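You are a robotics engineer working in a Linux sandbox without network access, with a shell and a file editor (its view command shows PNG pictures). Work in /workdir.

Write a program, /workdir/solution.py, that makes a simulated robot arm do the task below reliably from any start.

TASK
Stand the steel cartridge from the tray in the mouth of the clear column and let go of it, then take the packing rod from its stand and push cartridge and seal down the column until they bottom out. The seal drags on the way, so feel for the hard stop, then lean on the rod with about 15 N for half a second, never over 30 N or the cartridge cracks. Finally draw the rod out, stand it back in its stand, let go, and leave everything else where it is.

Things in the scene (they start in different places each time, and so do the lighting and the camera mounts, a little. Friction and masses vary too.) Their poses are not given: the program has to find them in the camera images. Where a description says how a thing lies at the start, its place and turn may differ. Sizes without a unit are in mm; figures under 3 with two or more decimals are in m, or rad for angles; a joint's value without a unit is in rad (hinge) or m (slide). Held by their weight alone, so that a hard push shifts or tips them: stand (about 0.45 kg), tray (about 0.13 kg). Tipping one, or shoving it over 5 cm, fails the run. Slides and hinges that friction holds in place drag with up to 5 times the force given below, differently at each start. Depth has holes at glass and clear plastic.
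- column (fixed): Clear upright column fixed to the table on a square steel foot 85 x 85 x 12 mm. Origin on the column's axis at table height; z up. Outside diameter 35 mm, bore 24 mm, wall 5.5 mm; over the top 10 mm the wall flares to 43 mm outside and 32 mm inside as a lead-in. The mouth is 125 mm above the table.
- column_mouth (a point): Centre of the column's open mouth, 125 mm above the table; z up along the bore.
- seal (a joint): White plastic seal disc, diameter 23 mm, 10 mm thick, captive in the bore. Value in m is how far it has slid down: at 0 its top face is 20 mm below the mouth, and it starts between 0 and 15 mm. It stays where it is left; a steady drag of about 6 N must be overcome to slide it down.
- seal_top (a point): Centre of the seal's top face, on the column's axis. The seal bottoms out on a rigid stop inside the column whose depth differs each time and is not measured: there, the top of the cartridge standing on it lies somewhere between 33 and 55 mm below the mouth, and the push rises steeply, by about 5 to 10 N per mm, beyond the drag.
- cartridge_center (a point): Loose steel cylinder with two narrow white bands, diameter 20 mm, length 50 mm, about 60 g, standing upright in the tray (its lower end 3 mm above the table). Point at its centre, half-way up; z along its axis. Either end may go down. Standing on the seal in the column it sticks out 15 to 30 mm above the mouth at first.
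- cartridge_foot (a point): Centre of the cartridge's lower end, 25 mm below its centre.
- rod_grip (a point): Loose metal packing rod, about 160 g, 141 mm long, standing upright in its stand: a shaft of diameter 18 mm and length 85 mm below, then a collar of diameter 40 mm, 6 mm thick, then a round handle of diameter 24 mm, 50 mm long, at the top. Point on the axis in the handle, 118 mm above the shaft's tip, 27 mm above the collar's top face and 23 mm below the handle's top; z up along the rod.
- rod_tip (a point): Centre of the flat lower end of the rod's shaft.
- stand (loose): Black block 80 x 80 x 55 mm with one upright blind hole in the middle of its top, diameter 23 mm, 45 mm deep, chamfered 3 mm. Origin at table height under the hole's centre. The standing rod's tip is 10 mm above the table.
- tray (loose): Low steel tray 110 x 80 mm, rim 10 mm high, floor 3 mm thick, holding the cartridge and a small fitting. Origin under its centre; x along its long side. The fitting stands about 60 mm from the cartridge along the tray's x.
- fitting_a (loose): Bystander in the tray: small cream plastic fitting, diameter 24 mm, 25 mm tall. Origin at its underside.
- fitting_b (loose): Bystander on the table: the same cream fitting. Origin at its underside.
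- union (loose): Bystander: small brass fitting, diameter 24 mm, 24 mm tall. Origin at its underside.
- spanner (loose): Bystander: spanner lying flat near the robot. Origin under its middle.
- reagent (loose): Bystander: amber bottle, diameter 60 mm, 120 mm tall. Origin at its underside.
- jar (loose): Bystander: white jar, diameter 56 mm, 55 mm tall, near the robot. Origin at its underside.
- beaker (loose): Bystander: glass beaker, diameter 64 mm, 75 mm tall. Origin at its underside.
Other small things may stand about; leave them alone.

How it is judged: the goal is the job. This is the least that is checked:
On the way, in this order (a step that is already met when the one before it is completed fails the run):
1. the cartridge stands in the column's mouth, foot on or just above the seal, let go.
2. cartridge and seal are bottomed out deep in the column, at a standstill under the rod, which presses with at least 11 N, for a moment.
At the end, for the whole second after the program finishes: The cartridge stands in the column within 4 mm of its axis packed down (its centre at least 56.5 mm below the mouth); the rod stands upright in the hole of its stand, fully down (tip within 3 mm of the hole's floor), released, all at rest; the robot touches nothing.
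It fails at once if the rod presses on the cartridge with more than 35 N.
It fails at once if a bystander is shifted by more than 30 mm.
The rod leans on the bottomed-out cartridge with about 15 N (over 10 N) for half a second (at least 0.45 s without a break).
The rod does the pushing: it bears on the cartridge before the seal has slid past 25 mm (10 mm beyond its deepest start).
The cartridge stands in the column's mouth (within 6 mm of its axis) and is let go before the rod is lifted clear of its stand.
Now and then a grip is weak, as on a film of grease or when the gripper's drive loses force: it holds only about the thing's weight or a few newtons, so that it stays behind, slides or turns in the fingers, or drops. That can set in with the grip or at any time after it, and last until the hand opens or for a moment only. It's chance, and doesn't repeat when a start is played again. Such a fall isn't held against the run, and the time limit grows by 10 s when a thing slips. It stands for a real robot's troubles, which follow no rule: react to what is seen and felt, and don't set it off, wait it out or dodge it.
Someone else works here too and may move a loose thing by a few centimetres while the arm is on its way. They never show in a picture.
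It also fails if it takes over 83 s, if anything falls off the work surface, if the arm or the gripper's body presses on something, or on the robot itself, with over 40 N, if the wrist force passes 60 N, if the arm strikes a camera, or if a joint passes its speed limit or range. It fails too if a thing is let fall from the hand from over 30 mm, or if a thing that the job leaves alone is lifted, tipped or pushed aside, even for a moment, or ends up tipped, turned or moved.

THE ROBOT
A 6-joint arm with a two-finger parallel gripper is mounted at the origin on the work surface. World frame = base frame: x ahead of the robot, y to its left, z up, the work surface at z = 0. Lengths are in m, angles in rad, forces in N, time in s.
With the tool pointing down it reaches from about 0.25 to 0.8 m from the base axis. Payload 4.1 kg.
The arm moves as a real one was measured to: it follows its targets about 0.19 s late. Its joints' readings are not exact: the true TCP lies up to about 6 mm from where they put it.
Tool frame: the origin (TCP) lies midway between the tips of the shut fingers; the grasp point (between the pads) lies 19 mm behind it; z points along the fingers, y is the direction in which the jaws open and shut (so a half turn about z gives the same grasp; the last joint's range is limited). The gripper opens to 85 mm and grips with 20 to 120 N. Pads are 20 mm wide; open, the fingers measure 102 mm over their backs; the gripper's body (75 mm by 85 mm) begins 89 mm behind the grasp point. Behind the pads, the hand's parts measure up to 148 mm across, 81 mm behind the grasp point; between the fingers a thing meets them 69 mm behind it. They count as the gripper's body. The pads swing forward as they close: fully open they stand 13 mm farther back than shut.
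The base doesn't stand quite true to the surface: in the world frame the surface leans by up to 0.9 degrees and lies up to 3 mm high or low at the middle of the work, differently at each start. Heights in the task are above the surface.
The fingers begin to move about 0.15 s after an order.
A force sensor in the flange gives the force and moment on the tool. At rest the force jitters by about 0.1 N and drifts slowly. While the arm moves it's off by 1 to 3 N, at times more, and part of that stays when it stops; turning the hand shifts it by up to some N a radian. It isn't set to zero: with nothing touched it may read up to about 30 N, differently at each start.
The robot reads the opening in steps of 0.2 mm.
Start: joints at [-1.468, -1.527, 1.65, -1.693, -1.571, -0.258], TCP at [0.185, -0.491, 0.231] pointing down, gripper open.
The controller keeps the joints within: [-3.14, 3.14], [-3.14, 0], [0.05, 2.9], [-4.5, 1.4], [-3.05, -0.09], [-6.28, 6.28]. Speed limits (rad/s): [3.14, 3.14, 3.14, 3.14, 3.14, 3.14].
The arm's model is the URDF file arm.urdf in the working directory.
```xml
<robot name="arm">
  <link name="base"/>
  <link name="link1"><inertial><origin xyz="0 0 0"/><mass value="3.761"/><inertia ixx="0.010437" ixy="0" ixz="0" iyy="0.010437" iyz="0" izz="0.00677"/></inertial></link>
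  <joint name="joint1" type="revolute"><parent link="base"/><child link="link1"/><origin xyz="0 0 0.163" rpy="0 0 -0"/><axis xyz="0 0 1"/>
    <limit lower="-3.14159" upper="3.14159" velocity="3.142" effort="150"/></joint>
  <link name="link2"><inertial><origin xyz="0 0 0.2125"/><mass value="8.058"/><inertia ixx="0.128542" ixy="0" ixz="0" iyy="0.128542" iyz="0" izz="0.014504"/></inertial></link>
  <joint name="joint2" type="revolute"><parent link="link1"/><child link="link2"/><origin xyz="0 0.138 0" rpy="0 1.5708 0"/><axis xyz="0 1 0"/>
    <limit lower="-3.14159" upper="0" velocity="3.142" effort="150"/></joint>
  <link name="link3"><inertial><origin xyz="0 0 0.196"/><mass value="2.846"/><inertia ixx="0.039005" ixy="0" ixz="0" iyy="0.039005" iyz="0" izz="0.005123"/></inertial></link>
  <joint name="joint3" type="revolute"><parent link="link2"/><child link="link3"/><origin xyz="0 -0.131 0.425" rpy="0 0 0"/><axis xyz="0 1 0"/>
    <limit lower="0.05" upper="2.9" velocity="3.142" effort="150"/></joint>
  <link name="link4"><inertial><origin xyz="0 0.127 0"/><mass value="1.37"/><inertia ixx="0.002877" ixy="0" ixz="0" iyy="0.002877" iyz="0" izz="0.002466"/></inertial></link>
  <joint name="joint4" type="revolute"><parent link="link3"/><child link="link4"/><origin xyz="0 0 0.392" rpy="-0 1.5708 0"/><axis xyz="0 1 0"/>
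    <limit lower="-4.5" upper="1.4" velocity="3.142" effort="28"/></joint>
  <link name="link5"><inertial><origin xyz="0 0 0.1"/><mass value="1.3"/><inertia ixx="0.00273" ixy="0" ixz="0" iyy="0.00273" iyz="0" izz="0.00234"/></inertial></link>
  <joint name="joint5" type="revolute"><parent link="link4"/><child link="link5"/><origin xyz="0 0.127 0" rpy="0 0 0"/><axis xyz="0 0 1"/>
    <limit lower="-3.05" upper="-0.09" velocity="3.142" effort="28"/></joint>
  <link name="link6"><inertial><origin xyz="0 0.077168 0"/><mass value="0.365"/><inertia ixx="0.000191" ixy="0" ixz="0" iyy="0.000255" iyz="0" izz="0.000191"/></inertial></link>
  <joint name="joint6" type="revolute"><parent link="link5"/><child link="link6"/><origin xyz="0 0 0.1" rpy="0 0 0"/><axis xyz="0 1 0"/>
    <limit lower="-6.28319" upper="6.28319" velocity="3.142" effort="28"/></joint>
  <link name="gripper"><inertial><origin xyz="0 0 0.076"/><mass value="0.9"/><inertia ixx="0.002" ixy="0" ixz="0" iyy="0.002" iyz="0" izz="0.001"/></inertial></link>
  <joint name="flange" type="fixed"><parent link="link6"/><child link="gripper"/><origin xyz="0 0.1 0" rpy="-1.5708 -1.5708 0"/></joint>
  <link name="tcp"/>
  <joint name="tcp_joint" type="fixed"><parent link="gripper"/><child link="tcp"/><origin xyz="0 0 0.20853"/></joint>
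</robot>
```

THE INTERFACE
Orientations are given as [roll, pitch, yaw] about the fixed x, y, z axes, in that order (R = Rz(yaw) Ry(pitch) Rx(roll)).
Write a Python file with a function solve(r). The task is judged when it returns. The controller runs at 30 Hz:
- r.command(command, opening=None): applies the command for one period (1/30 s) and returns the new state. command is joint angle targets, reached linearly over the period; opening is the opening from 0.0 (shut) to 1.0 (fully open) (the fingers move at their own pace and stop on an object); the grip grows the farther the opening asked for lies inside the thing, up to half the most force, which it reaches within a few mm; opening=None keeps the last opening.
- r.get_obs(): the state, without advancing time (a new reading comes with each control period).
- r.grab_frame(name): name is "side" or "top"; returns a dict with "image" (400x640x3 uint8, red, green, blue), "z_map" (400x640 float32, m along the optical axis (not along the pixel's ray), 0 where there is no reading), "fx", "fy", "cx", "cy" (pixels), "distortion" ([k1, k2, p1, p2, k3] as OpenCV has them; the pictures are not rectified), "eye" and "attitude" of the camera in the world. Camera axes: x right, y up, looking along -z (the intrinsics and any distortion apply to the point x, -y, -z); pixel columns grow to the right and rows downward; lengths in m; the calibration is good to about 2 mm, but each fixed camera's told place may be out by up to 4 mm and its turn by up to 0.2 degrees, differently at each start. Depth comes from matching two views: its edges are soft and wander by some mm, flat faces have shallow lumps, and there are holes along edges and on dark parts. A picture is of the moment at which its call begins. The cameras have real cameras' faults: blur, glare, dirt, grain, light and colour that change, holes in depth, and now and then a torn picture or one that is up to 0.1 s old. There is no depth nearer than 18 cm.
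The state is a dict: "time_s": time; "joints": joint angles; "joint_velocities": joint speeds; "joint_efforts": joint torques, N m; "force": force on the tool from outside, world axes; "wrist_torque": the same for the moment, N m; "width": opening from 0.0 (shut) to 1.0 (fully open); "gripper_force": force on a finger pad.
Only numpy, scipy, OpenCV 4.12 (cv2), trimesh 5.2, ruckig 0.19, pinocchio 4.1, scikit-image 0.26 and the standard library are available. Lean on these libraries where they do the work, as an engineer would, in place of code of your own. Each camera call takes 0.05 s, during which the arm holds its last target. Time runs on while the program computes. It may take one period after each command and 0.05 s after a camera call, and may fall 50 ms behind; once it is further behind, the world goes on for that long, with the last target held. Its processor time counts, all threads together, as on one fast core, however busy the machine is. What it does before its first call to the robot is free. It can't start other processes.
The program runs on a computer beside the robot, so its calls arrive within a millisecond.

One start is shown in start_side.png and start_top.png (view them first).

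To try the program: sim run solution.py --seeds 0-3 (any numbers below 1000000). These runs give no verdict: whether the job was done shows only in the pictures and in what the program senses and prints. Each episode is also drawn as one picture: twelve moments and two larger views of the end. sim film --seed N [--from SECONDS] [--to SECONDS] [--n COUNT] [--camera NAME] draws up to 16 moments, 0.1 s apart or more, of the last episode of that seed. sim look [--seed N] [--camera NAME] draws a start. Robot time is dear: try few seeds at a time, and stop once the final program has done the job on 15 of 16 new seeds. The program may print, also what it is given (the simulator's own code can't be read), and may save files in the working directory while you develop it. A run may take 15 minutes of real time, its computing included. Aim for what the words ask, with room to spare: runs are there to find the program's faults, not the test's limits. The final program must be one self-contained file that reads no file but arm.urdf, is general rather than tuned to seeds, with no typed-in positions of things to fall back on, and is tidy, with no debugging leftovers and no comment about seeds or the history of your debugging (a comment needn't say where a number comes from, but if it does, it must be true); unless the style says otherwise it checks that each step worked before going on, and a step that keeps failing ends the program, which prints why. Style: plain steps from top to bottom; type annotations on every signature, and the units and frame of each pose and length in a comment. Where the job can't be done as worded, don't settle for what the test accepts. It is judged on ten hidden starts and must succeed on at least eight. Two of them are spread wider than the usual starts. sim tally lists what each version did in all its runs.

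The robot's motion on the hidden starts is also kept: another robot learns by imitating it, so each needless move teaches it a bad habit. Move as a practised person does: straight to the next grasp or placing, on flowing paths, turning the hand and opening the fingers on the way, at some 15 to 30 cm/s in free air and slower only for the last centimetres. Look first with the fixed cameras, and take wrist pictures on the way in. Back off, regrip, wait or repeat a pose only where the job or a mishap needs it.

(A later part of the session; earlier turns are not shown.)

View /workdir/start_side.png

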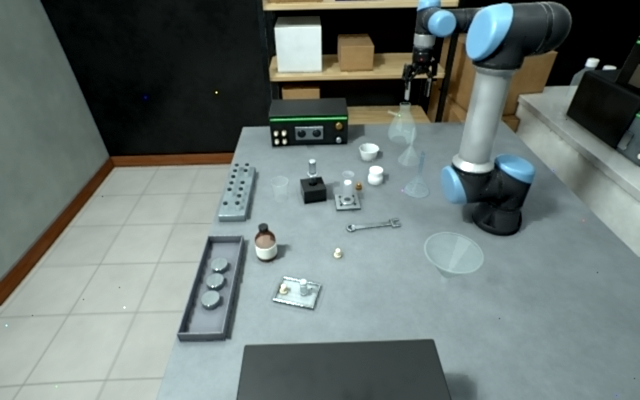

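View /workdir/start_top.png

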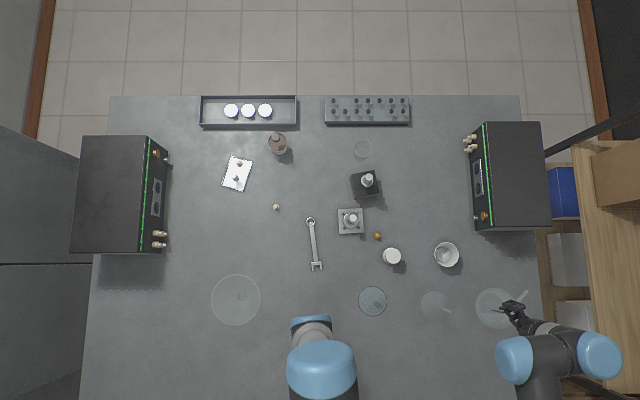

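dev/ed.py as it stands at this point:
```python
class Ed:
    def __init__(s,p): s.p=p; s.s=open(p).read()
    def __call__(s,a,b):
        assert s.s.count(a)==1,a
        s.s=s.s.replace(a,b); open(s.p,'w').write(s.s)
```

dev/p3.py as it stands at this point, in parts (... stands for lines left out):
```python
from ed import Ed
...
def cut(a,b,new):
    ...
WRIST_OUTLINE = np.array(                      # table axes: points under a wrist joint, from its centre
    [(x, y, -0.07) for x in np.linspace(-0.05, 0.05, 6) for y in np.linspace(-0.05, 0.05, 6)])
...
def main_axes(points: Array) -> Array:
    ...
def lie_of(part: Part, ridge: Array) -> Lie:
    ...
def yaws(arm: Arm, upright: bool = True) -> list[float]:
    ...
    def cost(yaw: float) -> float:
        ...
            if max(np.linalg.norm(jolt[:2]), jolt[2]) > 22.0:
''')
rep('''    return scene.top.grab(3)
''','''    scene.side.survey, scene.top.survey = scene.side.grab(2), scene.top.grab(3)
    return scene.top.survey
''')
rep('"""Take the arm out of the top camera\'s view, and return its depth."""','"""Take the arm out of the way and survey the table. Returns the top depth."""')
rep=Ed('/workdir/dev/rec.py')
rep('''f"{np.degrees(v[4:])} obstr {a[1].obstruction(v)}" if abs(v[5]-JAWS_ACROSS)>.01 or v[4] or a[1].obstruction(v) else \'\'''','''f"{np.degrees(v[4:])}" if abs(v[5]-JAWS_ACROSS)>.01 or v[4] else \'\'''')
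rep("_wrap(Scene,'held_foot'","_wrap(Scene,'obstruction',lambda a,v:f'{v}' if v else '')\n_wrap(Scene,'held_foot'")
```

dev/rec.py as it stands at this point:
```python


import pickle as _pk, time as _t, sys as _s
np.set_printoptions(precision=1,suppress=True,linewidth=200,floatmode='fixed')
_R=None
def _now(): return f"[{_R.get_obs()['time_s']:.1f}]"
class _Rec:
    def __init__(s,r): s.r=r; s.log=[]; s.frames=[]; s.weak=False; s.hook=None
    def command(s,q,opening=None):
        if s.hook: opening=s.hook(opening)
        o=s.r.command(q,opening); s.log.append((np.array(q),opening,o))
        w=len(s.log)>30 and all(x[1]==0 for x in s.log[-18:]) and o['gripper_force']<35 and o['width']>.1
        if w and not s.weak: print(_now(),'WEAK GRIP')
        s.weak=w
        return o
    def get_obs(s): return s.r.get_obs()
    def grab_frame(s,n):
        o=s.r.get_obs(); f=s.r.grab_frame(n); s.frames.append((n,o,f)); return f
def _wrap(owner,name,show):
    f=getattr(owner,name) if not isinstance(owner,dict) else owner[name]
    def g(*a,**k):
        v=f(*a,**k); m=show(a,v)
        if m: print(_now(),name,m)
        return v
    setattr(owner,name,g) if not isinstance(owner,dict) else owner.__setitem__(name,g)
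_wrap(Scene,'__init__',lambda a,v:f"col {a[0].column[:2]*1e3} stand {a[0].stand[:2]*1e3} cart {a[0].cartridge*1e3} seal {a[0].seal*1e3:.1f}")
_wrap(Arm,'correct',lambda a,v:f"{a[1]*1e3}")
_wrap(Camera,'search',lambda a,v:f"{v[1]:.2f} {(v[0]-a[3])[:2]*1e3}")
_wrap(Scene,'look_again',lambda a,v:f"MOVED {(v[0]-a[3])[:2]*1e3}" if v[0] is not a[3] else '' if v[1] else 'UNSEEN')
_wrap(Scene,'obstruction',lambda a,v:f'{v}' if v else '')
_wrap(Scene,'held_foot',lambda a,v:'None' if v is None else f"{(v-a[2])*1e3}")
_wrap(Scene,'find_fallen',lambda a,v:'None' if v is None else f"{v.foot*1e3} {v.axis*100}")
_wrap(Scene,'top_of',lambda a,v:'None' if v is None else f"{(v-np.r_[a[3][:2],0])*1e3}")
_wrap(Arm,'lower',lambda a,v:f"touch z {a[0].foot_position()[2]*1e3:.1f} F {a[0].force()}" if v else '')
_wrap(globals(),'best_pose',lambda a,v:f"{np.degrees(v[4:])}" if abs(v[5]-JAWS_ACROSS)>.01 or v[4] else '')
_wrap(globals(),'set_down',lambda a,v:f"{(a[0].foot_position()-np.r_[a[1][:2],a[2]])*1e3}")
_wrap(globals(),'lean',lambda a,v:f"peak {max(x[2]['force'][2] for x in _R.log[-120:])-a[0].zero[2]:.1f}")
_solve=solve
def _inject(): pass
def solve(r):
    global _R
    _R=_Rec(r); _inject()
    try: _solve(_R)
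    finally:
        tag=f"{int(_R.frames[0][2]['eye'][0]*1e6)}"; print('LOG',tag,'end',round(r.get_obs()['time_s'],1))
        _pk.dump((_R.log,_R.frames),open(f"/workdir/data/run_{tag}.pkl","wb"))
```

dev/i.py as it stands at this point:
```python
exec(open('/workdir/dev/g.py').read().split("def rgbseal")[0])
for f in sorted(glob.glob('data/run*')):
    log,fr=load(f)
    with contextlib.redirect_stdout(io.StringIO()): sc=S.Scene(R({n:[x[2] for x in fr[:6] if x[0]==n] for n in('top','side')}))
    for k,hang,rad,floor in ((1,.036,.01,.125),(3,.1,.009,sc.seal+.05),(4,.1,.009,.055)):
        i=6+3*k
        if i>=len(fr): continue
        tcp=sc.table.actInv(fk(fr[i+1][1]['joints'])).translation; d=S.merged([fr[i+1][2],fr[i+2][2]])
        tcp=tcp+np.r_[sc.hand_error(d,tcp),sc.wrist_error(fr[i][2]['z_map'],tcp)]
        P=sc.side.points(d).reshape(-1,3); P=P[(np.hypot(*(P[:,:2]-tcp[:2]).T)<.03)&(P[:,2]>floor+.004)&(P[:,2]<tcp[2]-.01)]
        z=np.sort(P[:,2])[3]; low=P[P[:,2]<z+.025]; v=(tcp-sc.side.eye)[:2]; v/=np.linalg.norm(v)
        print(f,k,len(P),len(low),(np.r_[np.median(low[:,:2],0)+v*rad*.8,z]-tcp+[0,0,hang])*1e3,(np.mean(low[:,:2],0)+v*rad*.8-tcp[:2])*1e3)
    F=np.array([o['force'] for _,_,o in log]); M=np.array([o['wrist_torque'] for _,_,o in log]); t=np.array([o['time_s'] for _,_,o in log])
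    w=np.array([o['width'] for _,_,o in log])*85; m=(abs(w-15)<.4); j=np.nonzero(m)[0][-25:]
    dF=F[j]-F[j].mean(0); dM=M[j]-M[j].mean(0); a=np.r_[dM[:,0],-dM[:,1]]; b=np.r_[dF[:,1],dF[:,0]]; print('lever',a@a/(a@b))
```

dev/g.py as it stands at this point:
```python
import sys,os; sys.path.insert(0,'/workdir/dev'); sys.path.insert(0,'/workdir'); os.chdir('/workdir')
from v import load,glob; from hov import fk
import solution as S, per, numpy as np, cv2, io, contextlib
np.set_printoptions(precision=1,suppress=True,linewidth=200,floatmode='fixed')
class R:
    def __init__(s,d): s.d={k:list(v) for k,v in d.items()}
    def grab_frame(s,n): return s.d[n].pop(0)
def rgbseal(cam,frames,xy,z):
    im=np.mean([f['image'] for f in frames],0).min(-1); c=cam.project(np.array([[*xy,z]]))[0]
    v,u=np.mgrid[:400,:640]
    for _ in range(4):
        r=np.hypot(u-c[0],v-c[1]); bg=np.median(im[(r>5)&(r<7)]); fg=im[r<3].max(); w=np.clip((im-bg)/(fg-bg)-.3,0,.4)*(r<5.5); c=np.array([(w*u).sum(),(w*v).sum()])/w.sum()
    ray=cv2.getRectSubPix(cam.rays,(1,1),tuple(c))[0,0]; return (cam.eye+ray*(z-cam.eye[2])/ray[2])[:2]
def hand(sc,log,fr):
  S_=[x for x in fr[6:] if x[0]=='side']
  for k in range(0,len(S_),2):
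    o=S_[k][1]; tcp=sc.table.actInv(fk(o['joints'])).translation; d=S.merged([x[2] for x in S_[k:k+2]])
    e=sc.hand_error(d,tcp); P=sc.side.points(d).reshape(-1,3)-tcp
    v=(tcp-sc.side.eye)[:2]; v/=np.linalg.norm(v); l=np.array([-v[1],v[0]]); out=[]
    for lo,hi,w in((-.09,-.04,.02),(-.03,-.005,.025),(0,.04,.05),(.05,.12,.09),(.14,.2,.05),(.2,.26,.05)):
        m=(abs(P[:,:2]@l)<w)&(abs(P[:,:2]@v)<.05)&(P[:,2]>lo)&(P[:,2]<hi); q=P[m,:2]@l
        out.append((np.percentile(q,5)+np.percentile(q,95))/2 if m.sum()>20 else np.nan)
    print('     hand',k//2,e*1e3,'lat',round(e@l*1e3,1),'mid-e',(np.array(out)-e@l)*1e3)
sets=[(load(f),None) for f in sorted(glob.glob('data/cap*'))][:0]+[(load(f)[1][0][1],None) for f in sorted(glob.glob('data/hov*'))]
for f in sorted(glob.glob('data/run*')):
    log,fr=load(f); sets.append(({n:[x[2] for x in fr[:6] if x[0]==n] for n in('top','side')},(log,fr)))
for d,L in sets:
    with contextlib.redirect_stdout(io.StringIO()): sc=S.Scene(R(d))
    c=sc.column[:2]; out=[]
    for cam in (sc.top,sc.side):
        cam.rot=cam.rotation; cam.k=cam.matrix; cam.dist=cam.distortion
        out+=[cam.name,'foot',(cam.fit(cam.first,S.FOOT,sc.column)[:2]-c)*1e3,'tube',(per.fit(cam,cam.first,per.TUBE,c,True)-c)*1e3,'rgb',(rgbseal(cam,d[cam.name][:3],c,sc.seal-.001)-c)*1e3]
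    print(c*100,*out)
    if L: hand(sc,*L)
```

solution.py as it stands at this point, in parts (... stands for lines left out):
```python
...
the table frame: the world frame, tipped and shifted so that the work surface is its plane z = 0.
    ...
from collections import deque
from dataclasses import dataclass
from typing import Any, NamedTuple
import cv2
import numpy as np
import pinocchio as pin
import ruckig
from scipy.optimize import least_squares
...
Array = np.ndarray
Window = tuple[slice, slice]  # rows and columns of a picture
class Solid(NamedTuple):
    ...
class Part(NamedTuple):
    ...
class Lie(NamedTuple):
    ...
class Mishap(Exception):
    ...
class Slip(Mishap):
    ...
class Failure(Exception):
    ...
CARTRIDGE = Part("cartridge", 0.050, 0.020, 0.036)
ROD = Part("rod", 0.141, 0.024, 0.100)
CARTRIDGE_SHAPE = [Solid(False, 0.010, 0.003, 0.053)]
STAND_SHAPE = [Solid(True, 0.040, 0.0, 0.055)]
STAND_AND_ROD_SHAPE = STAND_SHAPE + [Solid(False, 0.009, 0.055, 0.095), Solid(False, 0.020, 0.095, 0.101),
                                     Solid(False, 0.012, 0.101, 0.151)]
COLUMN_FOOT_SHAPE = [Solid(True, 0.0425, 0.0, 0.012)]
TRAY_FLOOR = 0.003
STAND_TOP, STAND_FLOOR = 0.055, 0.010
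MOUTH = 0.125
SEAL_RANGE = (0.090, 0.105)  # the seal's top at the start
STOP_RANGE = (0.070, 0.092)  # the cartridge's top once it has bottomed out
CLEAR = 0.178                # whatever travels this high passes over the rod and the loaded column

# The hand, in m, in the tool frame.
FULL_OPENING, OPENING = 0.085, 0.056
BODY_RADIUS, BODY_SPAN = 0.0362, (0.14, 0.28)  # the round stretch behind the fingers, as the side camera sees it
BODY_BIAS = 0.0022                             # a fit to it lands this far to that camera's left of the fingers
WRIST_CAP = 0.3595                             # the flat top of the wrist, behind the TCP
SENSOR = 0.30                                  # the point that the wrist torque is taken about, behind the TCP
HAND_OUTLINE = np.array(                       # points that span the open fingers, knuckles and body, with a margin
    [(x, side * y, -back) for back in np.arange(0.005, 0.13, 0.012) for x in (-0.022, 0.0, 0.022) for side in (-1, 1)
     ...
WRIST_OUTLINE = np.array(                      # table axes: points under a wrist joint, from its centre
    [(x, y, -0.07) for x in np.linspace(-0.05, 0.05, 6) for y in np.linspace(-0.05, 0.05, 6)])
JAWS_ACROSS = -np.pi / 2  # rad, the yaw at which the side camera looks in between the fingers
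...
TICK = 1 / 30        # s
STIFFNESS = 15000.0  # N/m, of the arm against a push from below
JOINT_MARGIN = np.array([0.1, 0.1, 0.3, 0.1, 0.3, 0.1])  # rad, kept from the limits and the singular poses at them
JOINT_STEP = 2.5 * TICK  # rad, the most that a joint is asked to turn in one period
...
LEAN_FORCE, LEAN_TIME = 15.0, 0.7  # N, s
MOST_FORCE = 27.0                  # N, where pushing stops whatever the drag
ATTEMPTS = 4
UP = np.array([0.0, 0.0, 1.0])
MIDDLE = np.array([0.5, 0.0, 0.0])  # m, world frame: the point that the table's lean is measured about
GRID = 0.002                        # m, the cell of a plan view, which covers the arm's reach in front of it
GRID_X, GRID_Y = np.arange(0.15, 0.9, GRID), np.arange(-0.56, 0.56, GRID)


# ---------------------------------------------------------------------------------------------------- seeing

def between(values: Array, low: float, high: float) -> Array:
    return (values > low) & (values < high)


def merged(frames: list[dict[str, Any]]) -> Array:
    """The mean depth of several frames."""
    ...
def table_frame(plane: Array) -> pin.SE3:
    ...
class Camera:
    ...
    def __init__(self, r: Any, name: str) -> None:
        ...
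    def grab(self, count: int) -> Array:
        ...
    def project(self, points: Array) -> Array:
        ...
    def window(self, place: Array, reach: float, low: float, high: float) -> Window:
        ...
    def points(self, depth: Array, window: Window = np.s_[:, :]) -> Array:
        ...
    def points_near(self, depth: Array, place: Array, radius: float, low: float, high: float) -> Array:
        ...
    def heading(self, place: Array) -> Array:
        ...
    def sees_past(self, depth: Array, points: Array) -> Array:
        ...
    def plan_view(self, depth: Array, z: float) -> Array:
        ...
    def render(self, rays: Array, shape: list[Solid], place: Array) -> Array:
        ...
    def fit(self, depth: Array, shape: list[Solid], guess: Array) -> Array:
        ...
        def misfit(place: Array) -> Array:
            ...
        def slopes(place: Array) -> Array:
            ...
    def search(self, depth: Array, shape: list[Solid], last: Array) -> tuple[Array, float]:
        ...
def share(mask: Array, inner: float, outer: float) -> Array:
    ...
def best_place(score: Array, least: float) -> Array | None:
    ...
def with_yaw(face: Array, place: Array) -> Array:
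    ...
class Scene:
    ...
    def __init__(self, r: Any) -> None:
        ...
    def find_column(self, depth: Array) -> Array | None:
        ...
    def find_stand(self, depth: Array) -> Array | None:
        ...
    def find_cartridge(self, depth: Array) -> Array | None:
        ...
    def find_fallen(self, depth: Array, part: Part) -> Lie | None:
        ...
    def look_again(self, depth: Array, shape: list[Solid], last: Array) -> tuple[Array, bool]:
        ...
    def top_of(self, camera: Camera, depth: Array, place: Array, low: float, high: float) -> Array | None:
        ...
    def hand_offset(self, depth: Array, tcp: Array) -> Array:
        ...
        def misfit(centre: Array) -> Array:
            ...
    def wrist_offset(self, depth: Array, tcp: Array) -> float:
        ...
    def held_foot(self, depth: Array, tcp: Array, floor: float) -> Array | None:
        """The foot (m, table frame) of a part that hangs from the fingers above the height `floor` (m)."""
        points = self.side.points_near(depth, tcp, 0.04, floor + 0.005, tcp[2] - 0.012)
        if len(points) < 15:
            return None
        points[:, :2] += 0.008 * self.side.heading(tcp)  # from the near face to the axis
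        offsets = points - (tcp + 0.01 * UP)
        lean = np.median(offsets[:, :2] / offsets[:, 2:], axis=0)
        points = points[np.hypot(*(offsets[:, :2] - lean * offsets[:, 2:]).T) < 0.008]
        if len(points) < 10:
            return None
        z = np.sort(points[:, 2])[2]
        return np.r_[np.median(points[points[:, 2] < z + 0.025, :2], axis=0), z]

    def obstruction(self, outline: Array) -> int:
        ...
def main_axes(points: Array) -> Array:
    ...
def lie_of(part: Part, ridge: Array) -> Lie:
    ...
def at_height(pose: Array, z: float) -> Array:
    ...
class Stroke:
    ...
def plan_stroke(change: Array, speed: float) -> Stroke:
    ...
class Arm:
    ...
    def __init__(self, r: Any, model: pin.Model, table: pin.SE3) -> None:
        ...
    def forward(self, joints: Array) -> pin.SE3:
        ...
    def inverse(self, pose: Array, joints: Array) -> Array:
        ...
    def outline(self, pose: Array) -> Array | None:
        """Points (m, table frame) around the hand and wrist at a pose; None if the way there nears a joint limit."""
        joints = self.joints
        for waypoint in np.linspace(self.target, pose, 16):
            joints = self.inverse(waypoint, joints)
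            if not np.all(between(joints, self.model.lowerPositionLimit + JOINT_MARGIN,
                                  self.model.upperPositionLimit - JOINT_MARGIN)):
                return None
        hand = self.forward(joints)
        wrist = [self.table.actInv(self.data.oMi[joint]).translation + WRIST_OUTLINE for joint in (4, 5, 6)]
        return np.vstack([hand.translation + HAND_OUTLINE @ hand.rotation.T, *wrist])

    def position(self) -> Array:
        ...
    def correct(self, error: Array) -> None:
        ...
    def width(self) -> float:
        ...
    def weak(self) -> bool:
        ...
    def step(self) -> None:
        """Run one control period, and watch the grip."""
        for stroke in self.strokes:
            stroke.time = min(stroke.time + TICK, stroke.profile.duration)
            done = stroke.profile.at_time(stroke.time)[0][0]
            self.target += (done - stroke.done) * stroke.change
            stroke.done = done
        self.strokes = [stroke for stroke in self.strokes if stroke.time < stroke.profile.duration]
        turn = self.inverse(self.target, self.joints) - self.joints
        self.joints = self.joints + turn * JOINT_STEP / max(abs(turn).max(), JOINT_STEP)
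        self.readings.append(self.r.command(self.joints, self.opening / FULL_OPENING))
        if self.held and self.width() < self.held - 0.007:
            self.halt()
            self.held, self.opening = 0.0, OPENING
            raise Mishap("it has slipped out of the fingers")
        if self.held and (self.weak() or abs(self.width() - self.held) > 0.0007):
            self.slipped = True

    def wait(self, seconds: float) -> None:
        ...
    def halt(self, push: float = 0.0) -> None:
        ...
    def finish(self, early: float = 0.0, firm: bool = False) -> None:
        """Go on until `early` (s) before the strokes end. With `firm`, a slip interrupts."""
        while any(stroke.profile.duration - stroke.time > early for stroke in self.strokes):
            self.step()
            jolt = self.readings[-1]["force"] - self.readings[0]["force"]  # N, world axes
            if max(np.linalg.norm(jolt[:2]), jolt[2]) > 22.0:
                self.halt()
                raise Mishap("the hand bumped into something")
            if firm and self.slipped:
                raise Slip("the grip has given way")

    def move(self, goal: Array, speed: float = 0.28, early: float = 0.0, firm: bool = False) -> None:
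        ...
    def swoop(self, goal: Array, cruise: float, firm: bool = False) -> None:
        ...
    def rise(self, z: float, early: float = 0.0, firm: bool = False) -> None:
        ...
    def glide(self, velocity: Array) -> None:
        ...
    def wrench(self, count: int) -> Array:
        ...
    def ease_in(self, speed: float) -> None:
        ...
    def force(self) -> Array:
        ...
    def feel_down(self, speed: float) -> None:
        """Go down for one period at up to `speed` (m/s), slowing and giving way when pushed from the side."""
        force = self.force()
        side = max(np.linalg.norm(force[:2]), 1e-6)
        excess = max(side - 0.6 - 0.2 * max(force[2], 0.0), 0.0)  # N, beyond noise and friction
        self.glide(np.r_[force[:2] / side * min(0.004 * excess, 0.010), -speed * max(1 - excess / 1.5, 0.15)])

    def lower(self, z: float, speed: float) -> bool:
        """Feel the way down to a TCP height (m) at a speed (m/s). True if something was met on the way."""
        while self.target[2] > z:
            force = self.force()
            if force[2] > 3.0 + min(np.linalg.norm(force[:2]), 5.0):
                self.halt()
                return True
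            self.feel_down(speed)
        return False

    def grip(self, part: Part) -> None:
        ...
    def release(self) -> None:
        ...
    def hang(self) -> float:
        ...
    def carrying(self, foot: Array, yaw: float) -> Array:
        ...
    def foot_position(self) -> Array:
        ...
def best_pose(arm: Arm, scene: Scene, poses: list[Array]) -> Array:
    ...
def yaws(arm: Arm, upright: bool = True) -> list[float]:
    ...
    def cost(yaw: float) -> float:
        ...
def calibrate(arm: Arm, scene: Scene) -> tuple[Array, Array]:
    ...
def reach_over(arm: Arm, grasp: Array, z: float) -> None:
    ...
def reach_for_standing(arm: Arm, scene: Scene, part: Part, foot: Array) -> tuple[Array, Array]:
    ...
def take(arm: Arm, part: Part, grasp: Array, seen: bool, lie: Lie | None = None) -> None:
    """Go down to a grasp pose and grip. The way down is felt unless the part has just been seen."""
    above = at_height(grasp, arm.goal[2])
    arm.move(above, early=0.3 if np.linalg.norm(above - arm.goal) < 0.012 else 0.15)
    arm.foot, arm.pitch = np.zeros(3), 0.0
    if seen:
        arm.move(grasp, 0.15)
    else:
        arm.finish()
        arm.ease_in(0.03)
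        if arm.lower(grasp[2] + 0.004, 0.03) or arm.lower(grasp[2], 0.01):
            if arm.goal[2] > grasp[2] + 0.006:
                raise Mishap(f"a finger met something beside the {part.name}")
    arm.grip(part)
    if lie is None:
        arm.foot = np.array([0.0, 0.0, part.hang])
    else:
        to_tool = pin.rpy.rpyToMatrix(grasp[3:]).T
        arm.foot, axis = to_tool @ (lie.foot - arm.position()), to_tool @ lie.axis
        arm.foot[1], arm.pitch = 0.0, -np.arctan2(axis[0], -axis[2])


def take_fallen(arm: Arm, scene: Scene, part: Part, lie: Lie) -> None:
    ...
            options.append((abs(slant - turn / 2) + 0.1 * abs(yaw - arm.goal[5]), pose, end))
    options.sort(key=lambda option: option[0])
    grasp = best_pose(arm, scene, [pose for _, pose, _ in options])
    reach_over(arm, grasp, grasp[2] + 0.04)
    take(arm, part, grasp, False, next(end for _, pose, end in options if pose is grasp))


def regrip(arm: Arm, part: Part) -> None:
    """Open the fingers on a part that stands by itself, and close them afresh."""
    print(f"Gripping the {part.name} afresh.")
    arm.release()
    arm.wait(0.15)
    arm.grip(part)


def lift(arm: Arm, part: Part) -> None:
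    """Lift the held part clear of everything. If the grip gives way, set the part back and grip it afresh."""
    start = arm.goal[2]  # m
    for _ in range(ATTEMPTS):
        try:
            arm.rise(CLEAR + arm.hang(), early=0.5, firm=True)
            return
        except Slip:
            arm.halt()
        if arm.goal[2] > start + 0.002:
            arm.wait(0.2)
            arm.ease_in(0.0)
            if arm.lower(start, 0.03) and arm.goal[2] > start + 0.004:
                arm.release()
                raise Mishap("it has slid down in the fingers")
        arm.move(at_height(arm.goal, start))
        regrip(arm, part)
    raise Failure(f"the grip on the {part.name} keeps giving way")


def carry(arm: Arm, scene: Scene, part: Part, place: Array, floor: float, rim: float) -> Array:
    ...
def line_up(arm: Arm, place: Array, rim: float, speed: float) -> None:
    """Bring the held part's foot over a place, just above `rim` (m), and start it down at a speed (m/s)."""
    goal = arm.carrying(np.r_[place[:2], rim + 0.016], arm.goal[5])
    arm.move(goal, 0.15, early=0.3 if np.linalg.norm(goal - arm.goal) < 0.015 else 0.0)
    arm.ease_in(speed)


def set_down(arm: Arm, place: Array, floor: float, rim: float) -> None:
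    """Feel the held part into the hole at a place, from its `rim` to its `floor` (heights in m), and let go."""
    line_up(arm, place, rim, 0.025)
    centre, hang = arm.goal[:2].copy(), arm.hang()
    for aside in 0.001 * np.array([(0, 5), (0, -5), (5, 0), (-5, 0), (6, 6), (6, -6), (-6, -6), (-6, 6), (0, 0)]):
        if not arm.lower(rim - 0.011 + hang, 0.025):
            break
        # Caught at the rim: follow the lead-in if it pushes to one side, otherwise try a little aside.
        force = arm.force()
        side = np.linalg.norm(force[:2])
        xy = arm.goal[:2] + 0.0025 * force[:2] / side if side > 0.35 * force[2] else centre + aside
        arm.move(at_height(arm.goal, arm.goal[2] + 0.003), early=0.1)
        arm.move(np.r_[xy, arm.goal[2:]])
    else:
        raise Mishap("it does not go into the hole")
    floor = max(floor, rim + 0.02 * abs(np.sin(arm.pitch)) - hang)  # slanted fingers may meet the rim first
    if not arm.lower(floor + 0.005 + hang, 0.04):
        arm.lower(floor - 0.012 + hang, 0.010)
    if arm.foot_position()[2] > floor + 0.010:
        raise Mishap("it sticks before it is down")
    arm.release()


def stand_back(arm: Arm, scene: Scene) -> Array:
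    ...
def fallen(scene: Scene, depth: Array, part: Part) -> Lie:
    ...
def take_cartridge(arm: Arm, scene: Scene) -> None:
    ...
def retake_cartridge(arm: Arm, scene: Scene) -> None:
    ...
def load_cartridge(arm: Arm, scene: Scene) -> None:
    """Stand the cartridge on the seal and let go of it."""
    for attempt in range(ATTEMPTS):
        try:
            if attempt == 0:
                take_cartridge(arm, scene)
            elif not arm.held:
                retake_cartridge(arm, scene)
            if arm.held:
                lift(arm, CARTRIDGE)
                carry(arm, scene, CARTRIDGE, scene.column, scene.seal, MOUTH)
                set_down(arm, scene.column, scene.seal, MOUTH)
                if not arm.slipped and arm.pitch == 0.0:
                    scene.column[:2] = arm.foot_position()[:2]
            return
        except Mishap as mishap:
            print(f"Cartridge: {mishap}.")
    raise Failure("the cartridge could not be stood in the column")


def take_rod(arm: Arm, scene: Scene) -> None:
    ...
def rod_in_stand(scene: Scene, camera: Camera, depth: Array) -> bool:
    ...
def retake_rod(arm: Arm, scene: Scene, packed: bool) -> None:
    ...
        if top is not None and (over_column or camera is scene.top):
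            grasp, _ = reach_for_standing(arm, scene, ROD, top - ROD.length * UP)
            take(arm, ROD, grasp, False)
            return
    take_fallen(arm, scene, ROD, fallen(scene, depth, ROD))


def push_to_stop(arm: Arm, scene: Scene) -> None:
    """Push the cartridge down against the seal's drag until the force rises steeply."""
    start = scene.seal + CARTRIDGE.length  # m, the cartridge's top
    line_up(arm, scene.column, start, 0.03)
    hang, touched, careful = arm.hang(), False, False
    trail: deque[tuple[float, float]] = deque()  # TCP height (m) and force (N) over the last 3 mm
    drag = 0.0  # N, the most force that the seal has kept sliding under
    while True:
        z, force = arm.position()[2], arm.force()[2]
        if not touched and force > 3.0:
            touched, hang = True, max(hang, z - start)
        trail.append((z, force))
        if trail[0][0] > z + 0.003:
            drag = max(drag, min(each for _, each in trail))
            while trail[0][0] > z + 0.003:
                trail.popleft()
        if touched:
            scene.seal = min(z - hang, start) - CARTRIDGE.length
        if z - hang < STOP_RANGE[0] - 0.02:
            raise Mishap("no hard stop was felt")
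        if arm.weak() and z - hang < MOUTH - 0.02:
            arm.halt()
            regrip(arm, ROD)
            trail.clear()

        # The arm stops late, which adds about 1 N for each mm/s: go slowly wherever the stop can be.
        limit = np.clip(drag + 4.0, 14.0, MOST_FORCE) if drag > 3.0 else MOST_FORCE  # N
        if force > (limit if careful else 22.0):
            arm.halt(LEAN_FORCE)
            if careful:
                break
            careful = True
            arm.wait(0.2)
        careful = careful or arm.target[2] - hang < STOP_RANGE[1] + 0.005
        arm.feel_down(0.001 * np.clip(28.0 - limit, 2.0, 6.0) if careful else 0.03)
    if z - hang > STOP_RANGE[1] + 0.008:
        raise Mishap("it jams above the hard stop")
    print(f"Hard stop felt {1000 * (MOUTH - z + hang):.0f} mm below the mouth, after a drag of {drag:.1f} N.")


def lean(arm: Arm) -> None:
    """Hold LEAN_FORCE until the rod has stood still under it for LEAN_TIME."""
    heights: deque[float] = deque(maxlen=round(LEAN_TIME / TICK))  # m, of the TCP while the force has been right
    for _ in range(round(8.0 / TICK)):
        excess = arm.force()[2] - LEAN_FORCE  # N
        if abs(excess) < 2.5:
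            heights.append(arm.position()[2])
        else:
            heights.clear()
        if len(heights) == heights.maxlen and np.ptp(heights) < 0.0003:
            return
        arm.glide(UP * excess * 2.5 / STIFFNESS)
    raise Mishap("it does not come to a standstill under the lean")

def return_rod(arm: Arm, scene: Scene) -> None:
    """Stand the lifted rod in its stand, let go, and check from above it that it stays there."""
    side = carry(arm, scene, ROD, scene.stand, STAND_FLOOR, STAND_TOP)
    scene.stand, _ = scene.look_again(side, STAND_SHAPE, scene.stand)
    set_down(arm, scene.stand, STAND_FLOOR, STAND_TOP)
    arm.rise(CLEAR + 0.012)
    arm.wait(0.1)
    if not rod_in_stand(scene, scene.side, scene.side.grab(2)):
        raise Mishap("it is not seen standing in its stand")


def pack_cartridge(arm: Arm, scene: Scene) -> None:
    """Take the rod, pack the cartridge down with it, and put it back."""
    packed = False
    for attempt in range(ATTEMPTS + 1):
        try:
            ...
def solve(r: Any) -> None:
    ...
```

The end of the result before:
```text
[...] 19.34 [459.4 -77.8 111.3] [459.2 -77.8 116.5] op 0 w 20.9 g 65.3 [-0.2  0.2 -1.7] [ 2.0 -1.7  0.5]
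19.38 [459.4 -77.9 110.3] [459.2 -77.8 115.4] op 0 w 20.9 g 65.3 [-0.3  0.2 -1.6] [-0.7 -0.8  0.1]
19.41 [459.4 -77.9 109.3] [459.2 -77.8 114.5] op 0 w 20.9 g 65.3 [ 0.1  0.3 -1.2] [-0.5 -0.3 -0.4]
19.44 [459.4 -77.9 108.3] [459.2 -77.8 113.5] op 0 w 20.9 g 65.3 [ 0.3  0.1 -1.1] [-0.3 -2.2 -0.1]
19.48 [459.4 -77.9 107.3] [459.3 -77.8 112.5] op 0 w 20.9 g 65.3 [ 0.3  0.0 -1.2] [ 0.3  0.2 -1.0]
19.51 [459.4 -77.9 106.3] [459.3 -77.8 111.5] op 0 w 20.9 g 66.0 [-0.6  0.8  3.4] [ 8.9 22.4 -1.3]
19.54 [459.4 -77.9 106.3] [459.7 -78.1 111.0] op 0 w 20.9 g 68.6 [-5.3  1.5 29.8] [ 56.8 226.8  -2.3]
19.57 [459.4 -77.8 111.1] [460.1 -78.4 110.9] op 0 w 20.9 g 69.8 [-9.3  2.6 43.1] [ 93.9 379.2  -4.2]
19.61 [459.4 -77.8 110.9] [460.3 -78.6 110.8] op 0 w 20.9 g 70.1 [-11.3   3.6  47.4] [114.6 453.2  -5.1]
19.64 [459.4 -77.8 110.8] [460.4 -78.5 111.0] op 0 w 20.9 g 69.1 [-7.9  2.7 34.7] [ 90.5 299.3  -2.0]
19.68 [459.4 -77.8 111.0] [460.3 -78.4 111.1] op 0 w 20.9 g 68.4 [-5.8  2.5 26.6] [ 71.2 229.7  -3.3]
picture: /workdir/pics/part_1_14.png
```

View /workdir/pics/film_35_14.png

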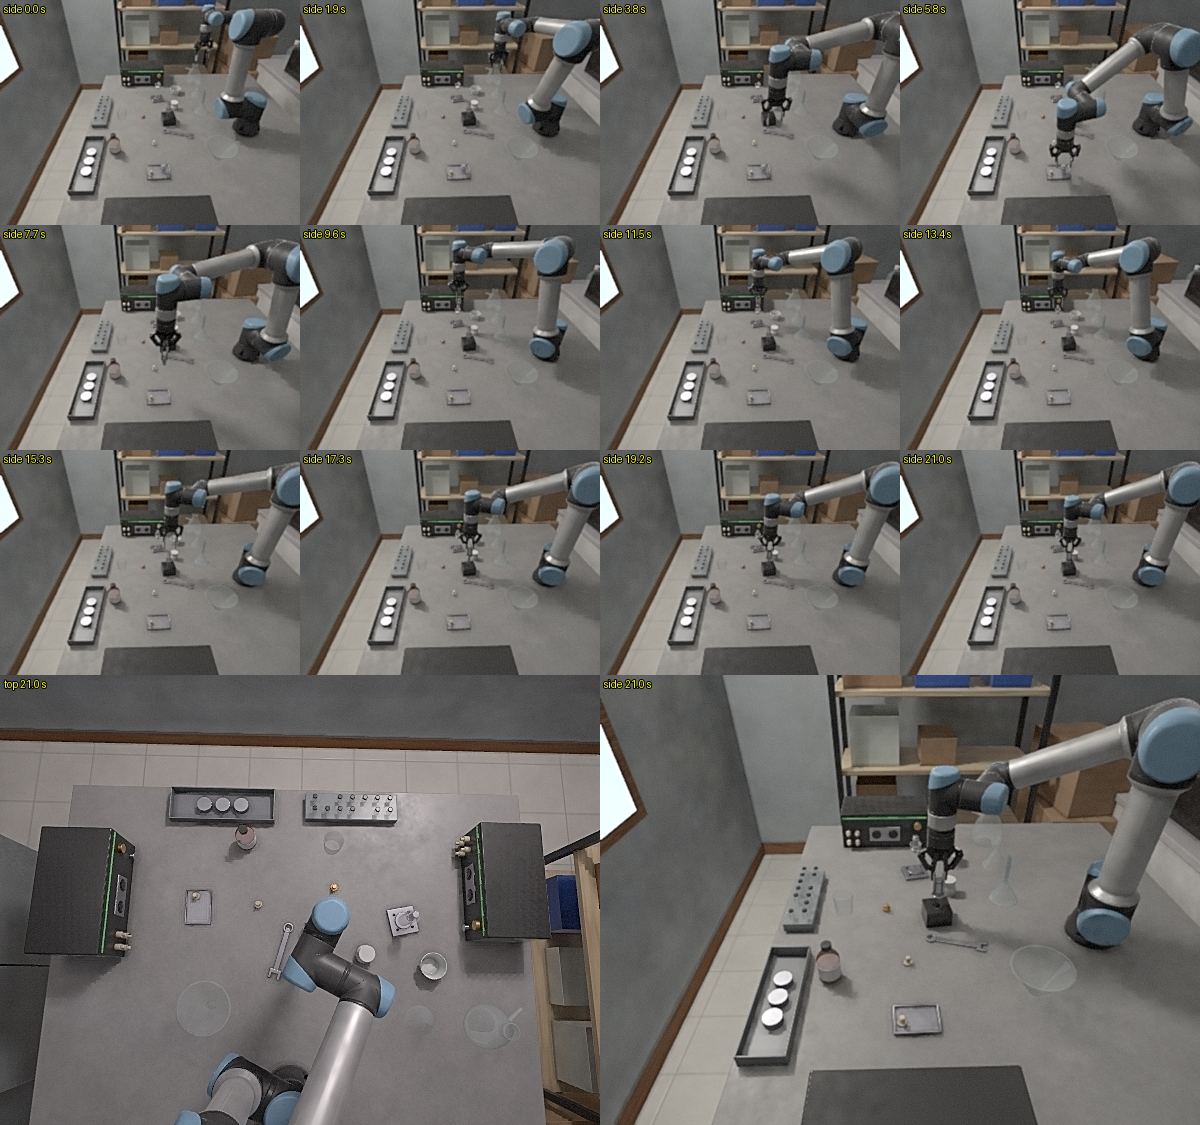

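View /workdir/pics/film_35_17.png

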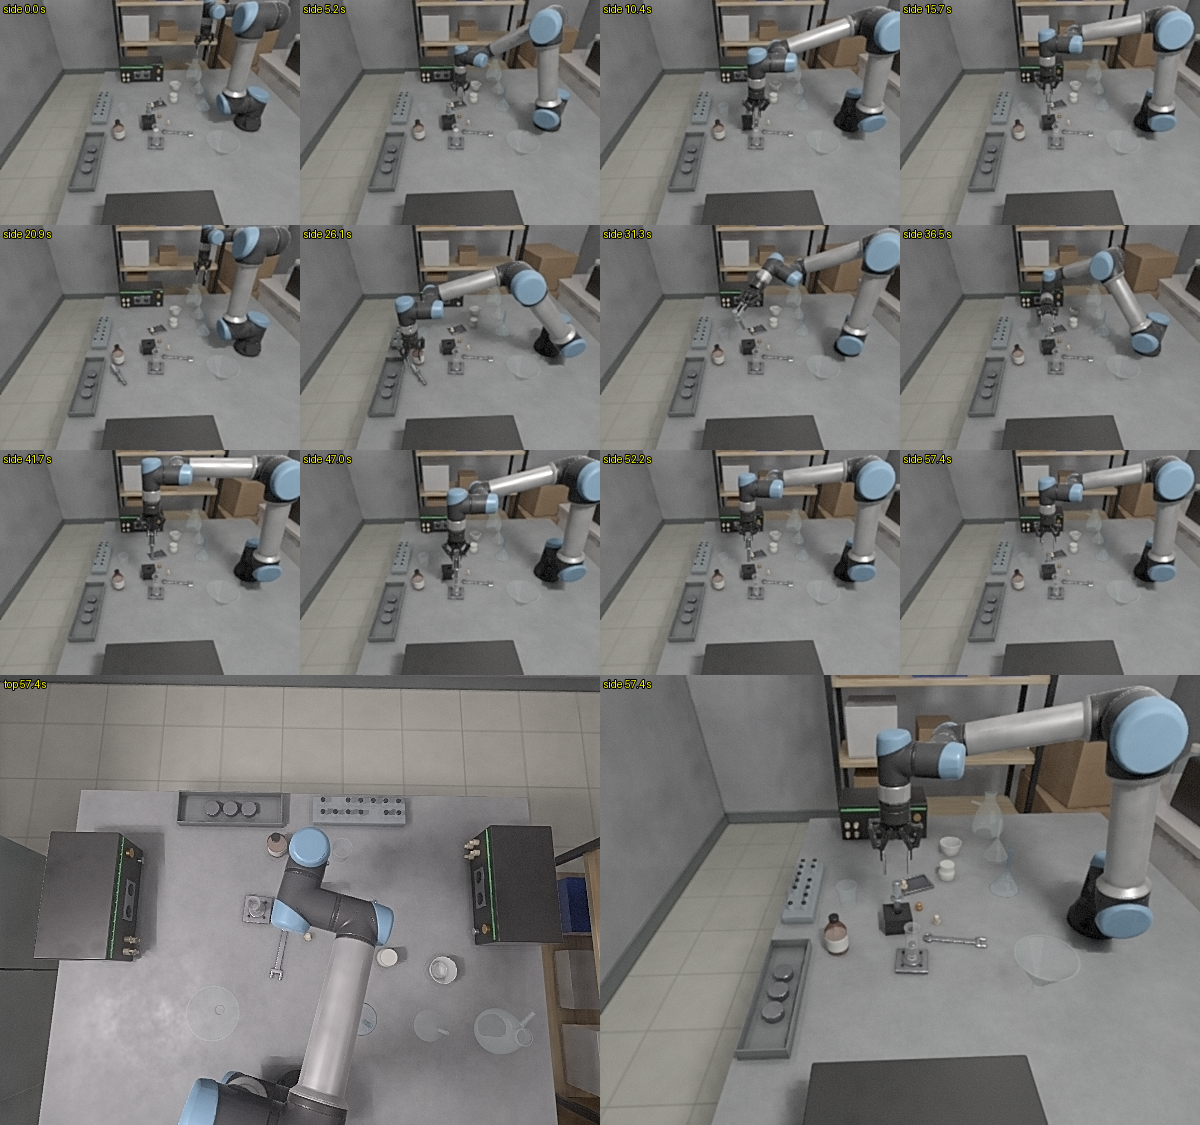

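```bash
cd /workdir; cat > dev/p5.py <<'E'
from ed import Ed
rep=Ed('/workdir/solution.py')
def cut(a,b,new):
    i=rep.s.index(a); j=rep.s.index(b,i); rep(rep.s[i:j],new)
rep('''        joints = self.joints
        for waypoint in np.linspace(self.target, pose, 16):
            joints = self.inverse(waypoint, joints)
            if not np.all(between(joints, self.model.lowerPositionLimit + JOINT_MARGIN,
                                  self.model.upperPositionLimit - JOINT_MARGIN)):
''','''        joints = self.joints
        low = np.minimum(self.model.lowerPositionLimit + JOINT_MARGIN, joints - 0.01)   # rad
        high = np.maximum(self.model.upperPositionLimit - JOINT_MARGIN, joints + 0.01)  # rad
        for waypoint in np.linspace(self.target, pose, 16):
            joints = self.inverse(waypoint, joints)
            if not np.all(between(joints, low, high)):
''')
rep("def between(values: Array, low: float, high: float)","def between(values: Array, low: float | Array, high: float | Array)")
rep('''        self.joints = self.joints + turn * JOINT_STEP / max(abs(turn).max(), JOINT_STEP)
''','''        self.joints = np.clip(self.joints + turn * JOINT_STEP / max(abs(turn).max(), JOINT_STEP),
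                              self.model.lowerPositionLimit + 0.05, self.model.upperPositionLimit - 0.05)
''')
rep('''                self.halt()
                raise Mishap("the hand bumped''','''                self.halt()
                self.wait(0.3)
                raise Mishap("the hand bumped''')
cut("    def lower(","    def grip(",'''    def lower(self, z: float, speed: float, stay: bool = False) -> bool:
        """Feel the way down to a TCP height (m) at a speed (m/s). True if something was met on the way.

        With `stay`, this lasts until the lagging arm has arrived; otherwise the next move takes over in motion."""
        for _ in range(round(15.0 / TICK)):
            force, left = self.force(), self.target[2] - z
            if force[2] > 3.0 + min(np.linalg.norm(force[:2]), 5.0):
                self.halt()
                return True
            if left < 0.0002 and (not stay or self.position()[2] < z + 0.001):
                return False
            self.feel_down(np.clip(left / TICK, 0.0, speed))
        raise Failure("the arm does not get down")

''')
rep("arm.lower(grasp[2], 0.01):","arm.lower(grasp[2], 0.01, stay=True):")
cut("        if arm.goal[2] > start + 0.002:","        regrip(arm, part)",'''        arm.wait(0.1)
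        if arm.position()[2] > start + 0.002:
            arm.ease_in(0.0)
            if arm.lower(start, 0.02, stay=True) and arm.goal[2] > start + 0.035:
                arm.rise(CLEAR + arm.hang(), early=0.5)  # it will not go back, and would topple if let go here
                return
        print(f"Gripping the {part.name} afresh.")
        arm.release()
        arm.move(at_height(arm.goal, start), 0.1)
''')
rep("        regrip(arm, part)\n    raise","        arm.grip(part)\n    raise")
cut("def regrip(","def lift(","")
rep("def set_down(arm: Arm, place: Array,","def set_down(arm: Arm, part: Part, place: Array,")
rep("arm.lower(floor - 0.012 + hang, 0.010)","arm.lower(floor - 0.012 + min(hang, part.hang), 0.010, stay=True)")
rep("set_down(arm, scene.column,","set_down(arm, CARTRIDGE, scene.column,")
rep("set_down(arm, scene.stand,","set_down(arm, ROD, scene.stand,")
rep("0.04, floor + 0.005, tcp","0.04, floor + 0.009, tcp")
cut("def push_to_stop(","def lean(",'''def push_to_stop(arm: Arm, scene: Scene) -> None:
    """Push the cartridge down against the seal's drag until the force rises steeply."""
    start = scene.seal + CARTRIDGE.length  # m, the cartridge's top
    line_up(arm, scene.column, start, 0.03)
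    trail: deque[tuple[float, float]] = deque()  # TCP height (m) and force (N) over the last 3 mm
    drag = 0.0                                   # N, the most force that the seal has kept sliding under
    touched, careful, regrips = False, False, 0
    for _ in range(round(45.0 / TICK)):
        z, force = arm.position()[2], arm.force()[2]
        if not touched and force > 3.0:
            touched, arm.foot[2] = True, max(arm.foot[2], z - start)
        if arm.weak() and force > 5.0:  # the fingers have slid down the handle and push on the collar
            arm.foot[2] = COLLAR_TOP
        tip = z - arm.hang()  # m
        if touched:
            scene.seal = min(tip, start) - CARTRIDGE.length
        if tip < STOP_RANGE[0] - 0.02:
            break
        if arm.weak() and force > 5.0 and tip < MOUTH - 0.02 and regrips < ATTEMPTS:  # the bore holds it upright
            print("Gripping the rod afresh.")
            arm.halt()
            arm.release()
            arm.wait(0.15)
            arm.grip(ROD)
            careful, regrips = True, regrips + 1
            continue

        trail.append((z, force))
        while trail[0][0] > z + 0.003:
            drag = max(drag, min(each for _, each in trail))
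            trail.popleft()
        limit = np.clip(drag + 4.0, 14.0, MOST_FORCE) if drag > 3.0 else MOST_FORCE  # N
        if careful and force > limit:
            arm.halt(LEAN_FORCE)
            if tip > STOP_RANGE[1] + 0.008:
                raise Mishap("it jams above the hard stop")
            print(f"Hard stop felt {1000 * (MOUTH - tip):.0f} mm below the mouth, after a drag of {drag:.1f} N.")
            return
        if not careful and force > 22.0:
            arm.halt(LEAN_FORCE)
            arm.wait(0.2)
            careful = True
        # The arm stops late, which adds about 1 N for each mm/s: go slowly wherever the stop can be.
        careful = careful or arm.target[2] - arm.hang() < STOP_RANGE[1] + 0.005
        arm.feel_down(0.001 * np.clip(28.0 - limit, 2.0, 6.0) if careful else 0.03)
    raise Mishap("no hard stop was felt")


''')
rep("TRAY_FLOOR = 0.003\n","COLLAR_TOP = 0.091           # above the rod's tip\nTRAY_FLOOR = 0.003\n")
rep=Ed('/workdir/dev/rec.py')
rep("np.r_[a[1][:2],a[2]]","np.r_[a[2][:2],a[3]]")
rep("(_R.log,_R.frames)","(_R.log,_R.frames[:28])")
E
(cd dev; python p5.py); rm -f data/run_332166.pkl data/run_352021.pkl; cat > dev/m.py <<'E'
exec(open('/workdir/dev/g.py').read().split("def rgbseal")[0])
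bp=S.best_place; out=[]
def b2(score,least):
    s=cv2.GaussianBlur(score,(0,0),1.5); i,j=np.unravel_index(s.argmax(),s.shape); a=s.max(); s[max(i-25,0):i+25,max(j-25,0):j+25]=0; i,j=np.unravel_index(s.argmax(),s.shape)
    out.append(f"{a:.2f}/{s.max():.2f}@({S.GRID_X[i]:.2f},{S.GRID_Y[j]:.2f})"); return bp(score,least)
S.best_place=b2
for f in sorted(glob.glob('data/run*'),key=os.path.getmtime):
    log,fr=load(f); out.clear(); sc=S.Scene(R({n:[x[2] for x in fr[:6] if x[0]==n] for n in('top','side')})); print(f,*out)
E
python dev/m.py
```

```text
data/run_322454.pkl 0.78/0.14@(0.50,-0.56) 0.71/0.29@(0.37,-0.22) 0.78/0.22@(0.41,-0.44)
data/run_324378.pkl 0.74/0.16@(0.77,-0.56) 0.71/0.29@(0.40,-0.24) 0.76/0.21@(0.40,-0.45)
data/run_333386.pkl 0.74/0.18@(0.65,0.56) 0.72/0.27@(0.38,-0.26) 0.83/0.25@(0.37,-0.45)
data/run_333326.pkl 0.76/0.15@(0.49,-0.56) 0.73/0.29@(0.39,-0.26) 0.76/0.21@(0.38,-0.45)
data/run_327234.pkl 0.74/0.19@(0.49,-0.56) 0.71/0.28@(0.33,-0.20) 0.86/0.22@(0.40,-0.42)
data/run_329606.pkl 0.77/0.20@(0.48,-0.56) 0.70/0.28@(0.42,-0.23) 0.73/0.22@(0.37,-0.45)
data/run_306691.pkl 0.74/0.17@(0.74,-0.56) 0.68/0.28@(0.44,-0.29) 0.74/0.20@(0.37,-0.46)
data/run_368129.pkl 0.79/0.18@(0.49,-0.56) 0.72/0.28@(0.36,-0.24) 0.73/0.22@(0.36,-0.46)
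data/run_317729.pkl 0.74/0.20@(0.49,-0.56) 0.69/0.26@(0.41,-0.29) 0.76/0.24@(0.36,-0.45)
data/run_366347.pkl 0.79/0.20@(0.49,-0.56) 0.71/0.27@(0.36,-0.22) 0.75/0.23@(0.35,-0.45)
data/run_338577.pkl 0.73/0.18@(0.50,-0.56) 0.70/0.29@(0.35,-0.26) 0.77/0.24@(0.38,-0.45)
data/run_355374.pkl 0.74/0.17@(0.74,-0.56) 0.73/0.28@(0.39,-0.22) 0.76/0.19@(0.37,-0.46)
data/run_362108.pkl 0.78/0.19@(0.49,-0.56) 0.68/0.29@(0.39,-0.18) 0.75/0.20@(0.37,-0.45)
data/run_325446.pkl 0.75/0.19@(0.49,-0.56) 0.69/0.28@(0.35,-0.23) 0.79/0.24@(0.38,-0.45)
data/run_339843.pkl 0.74/0.22@(0.48,-0.56) 0.81/0.28@(0.38,-0.21) 0.73/0.26@(0.35,-0.44)
data/run_319931.pkl 0.75/0.16@(0.49,-0.56) 0.71/0.30@(0.39,-0.27) 0.68/0.22@(0.40,-0.44)
```

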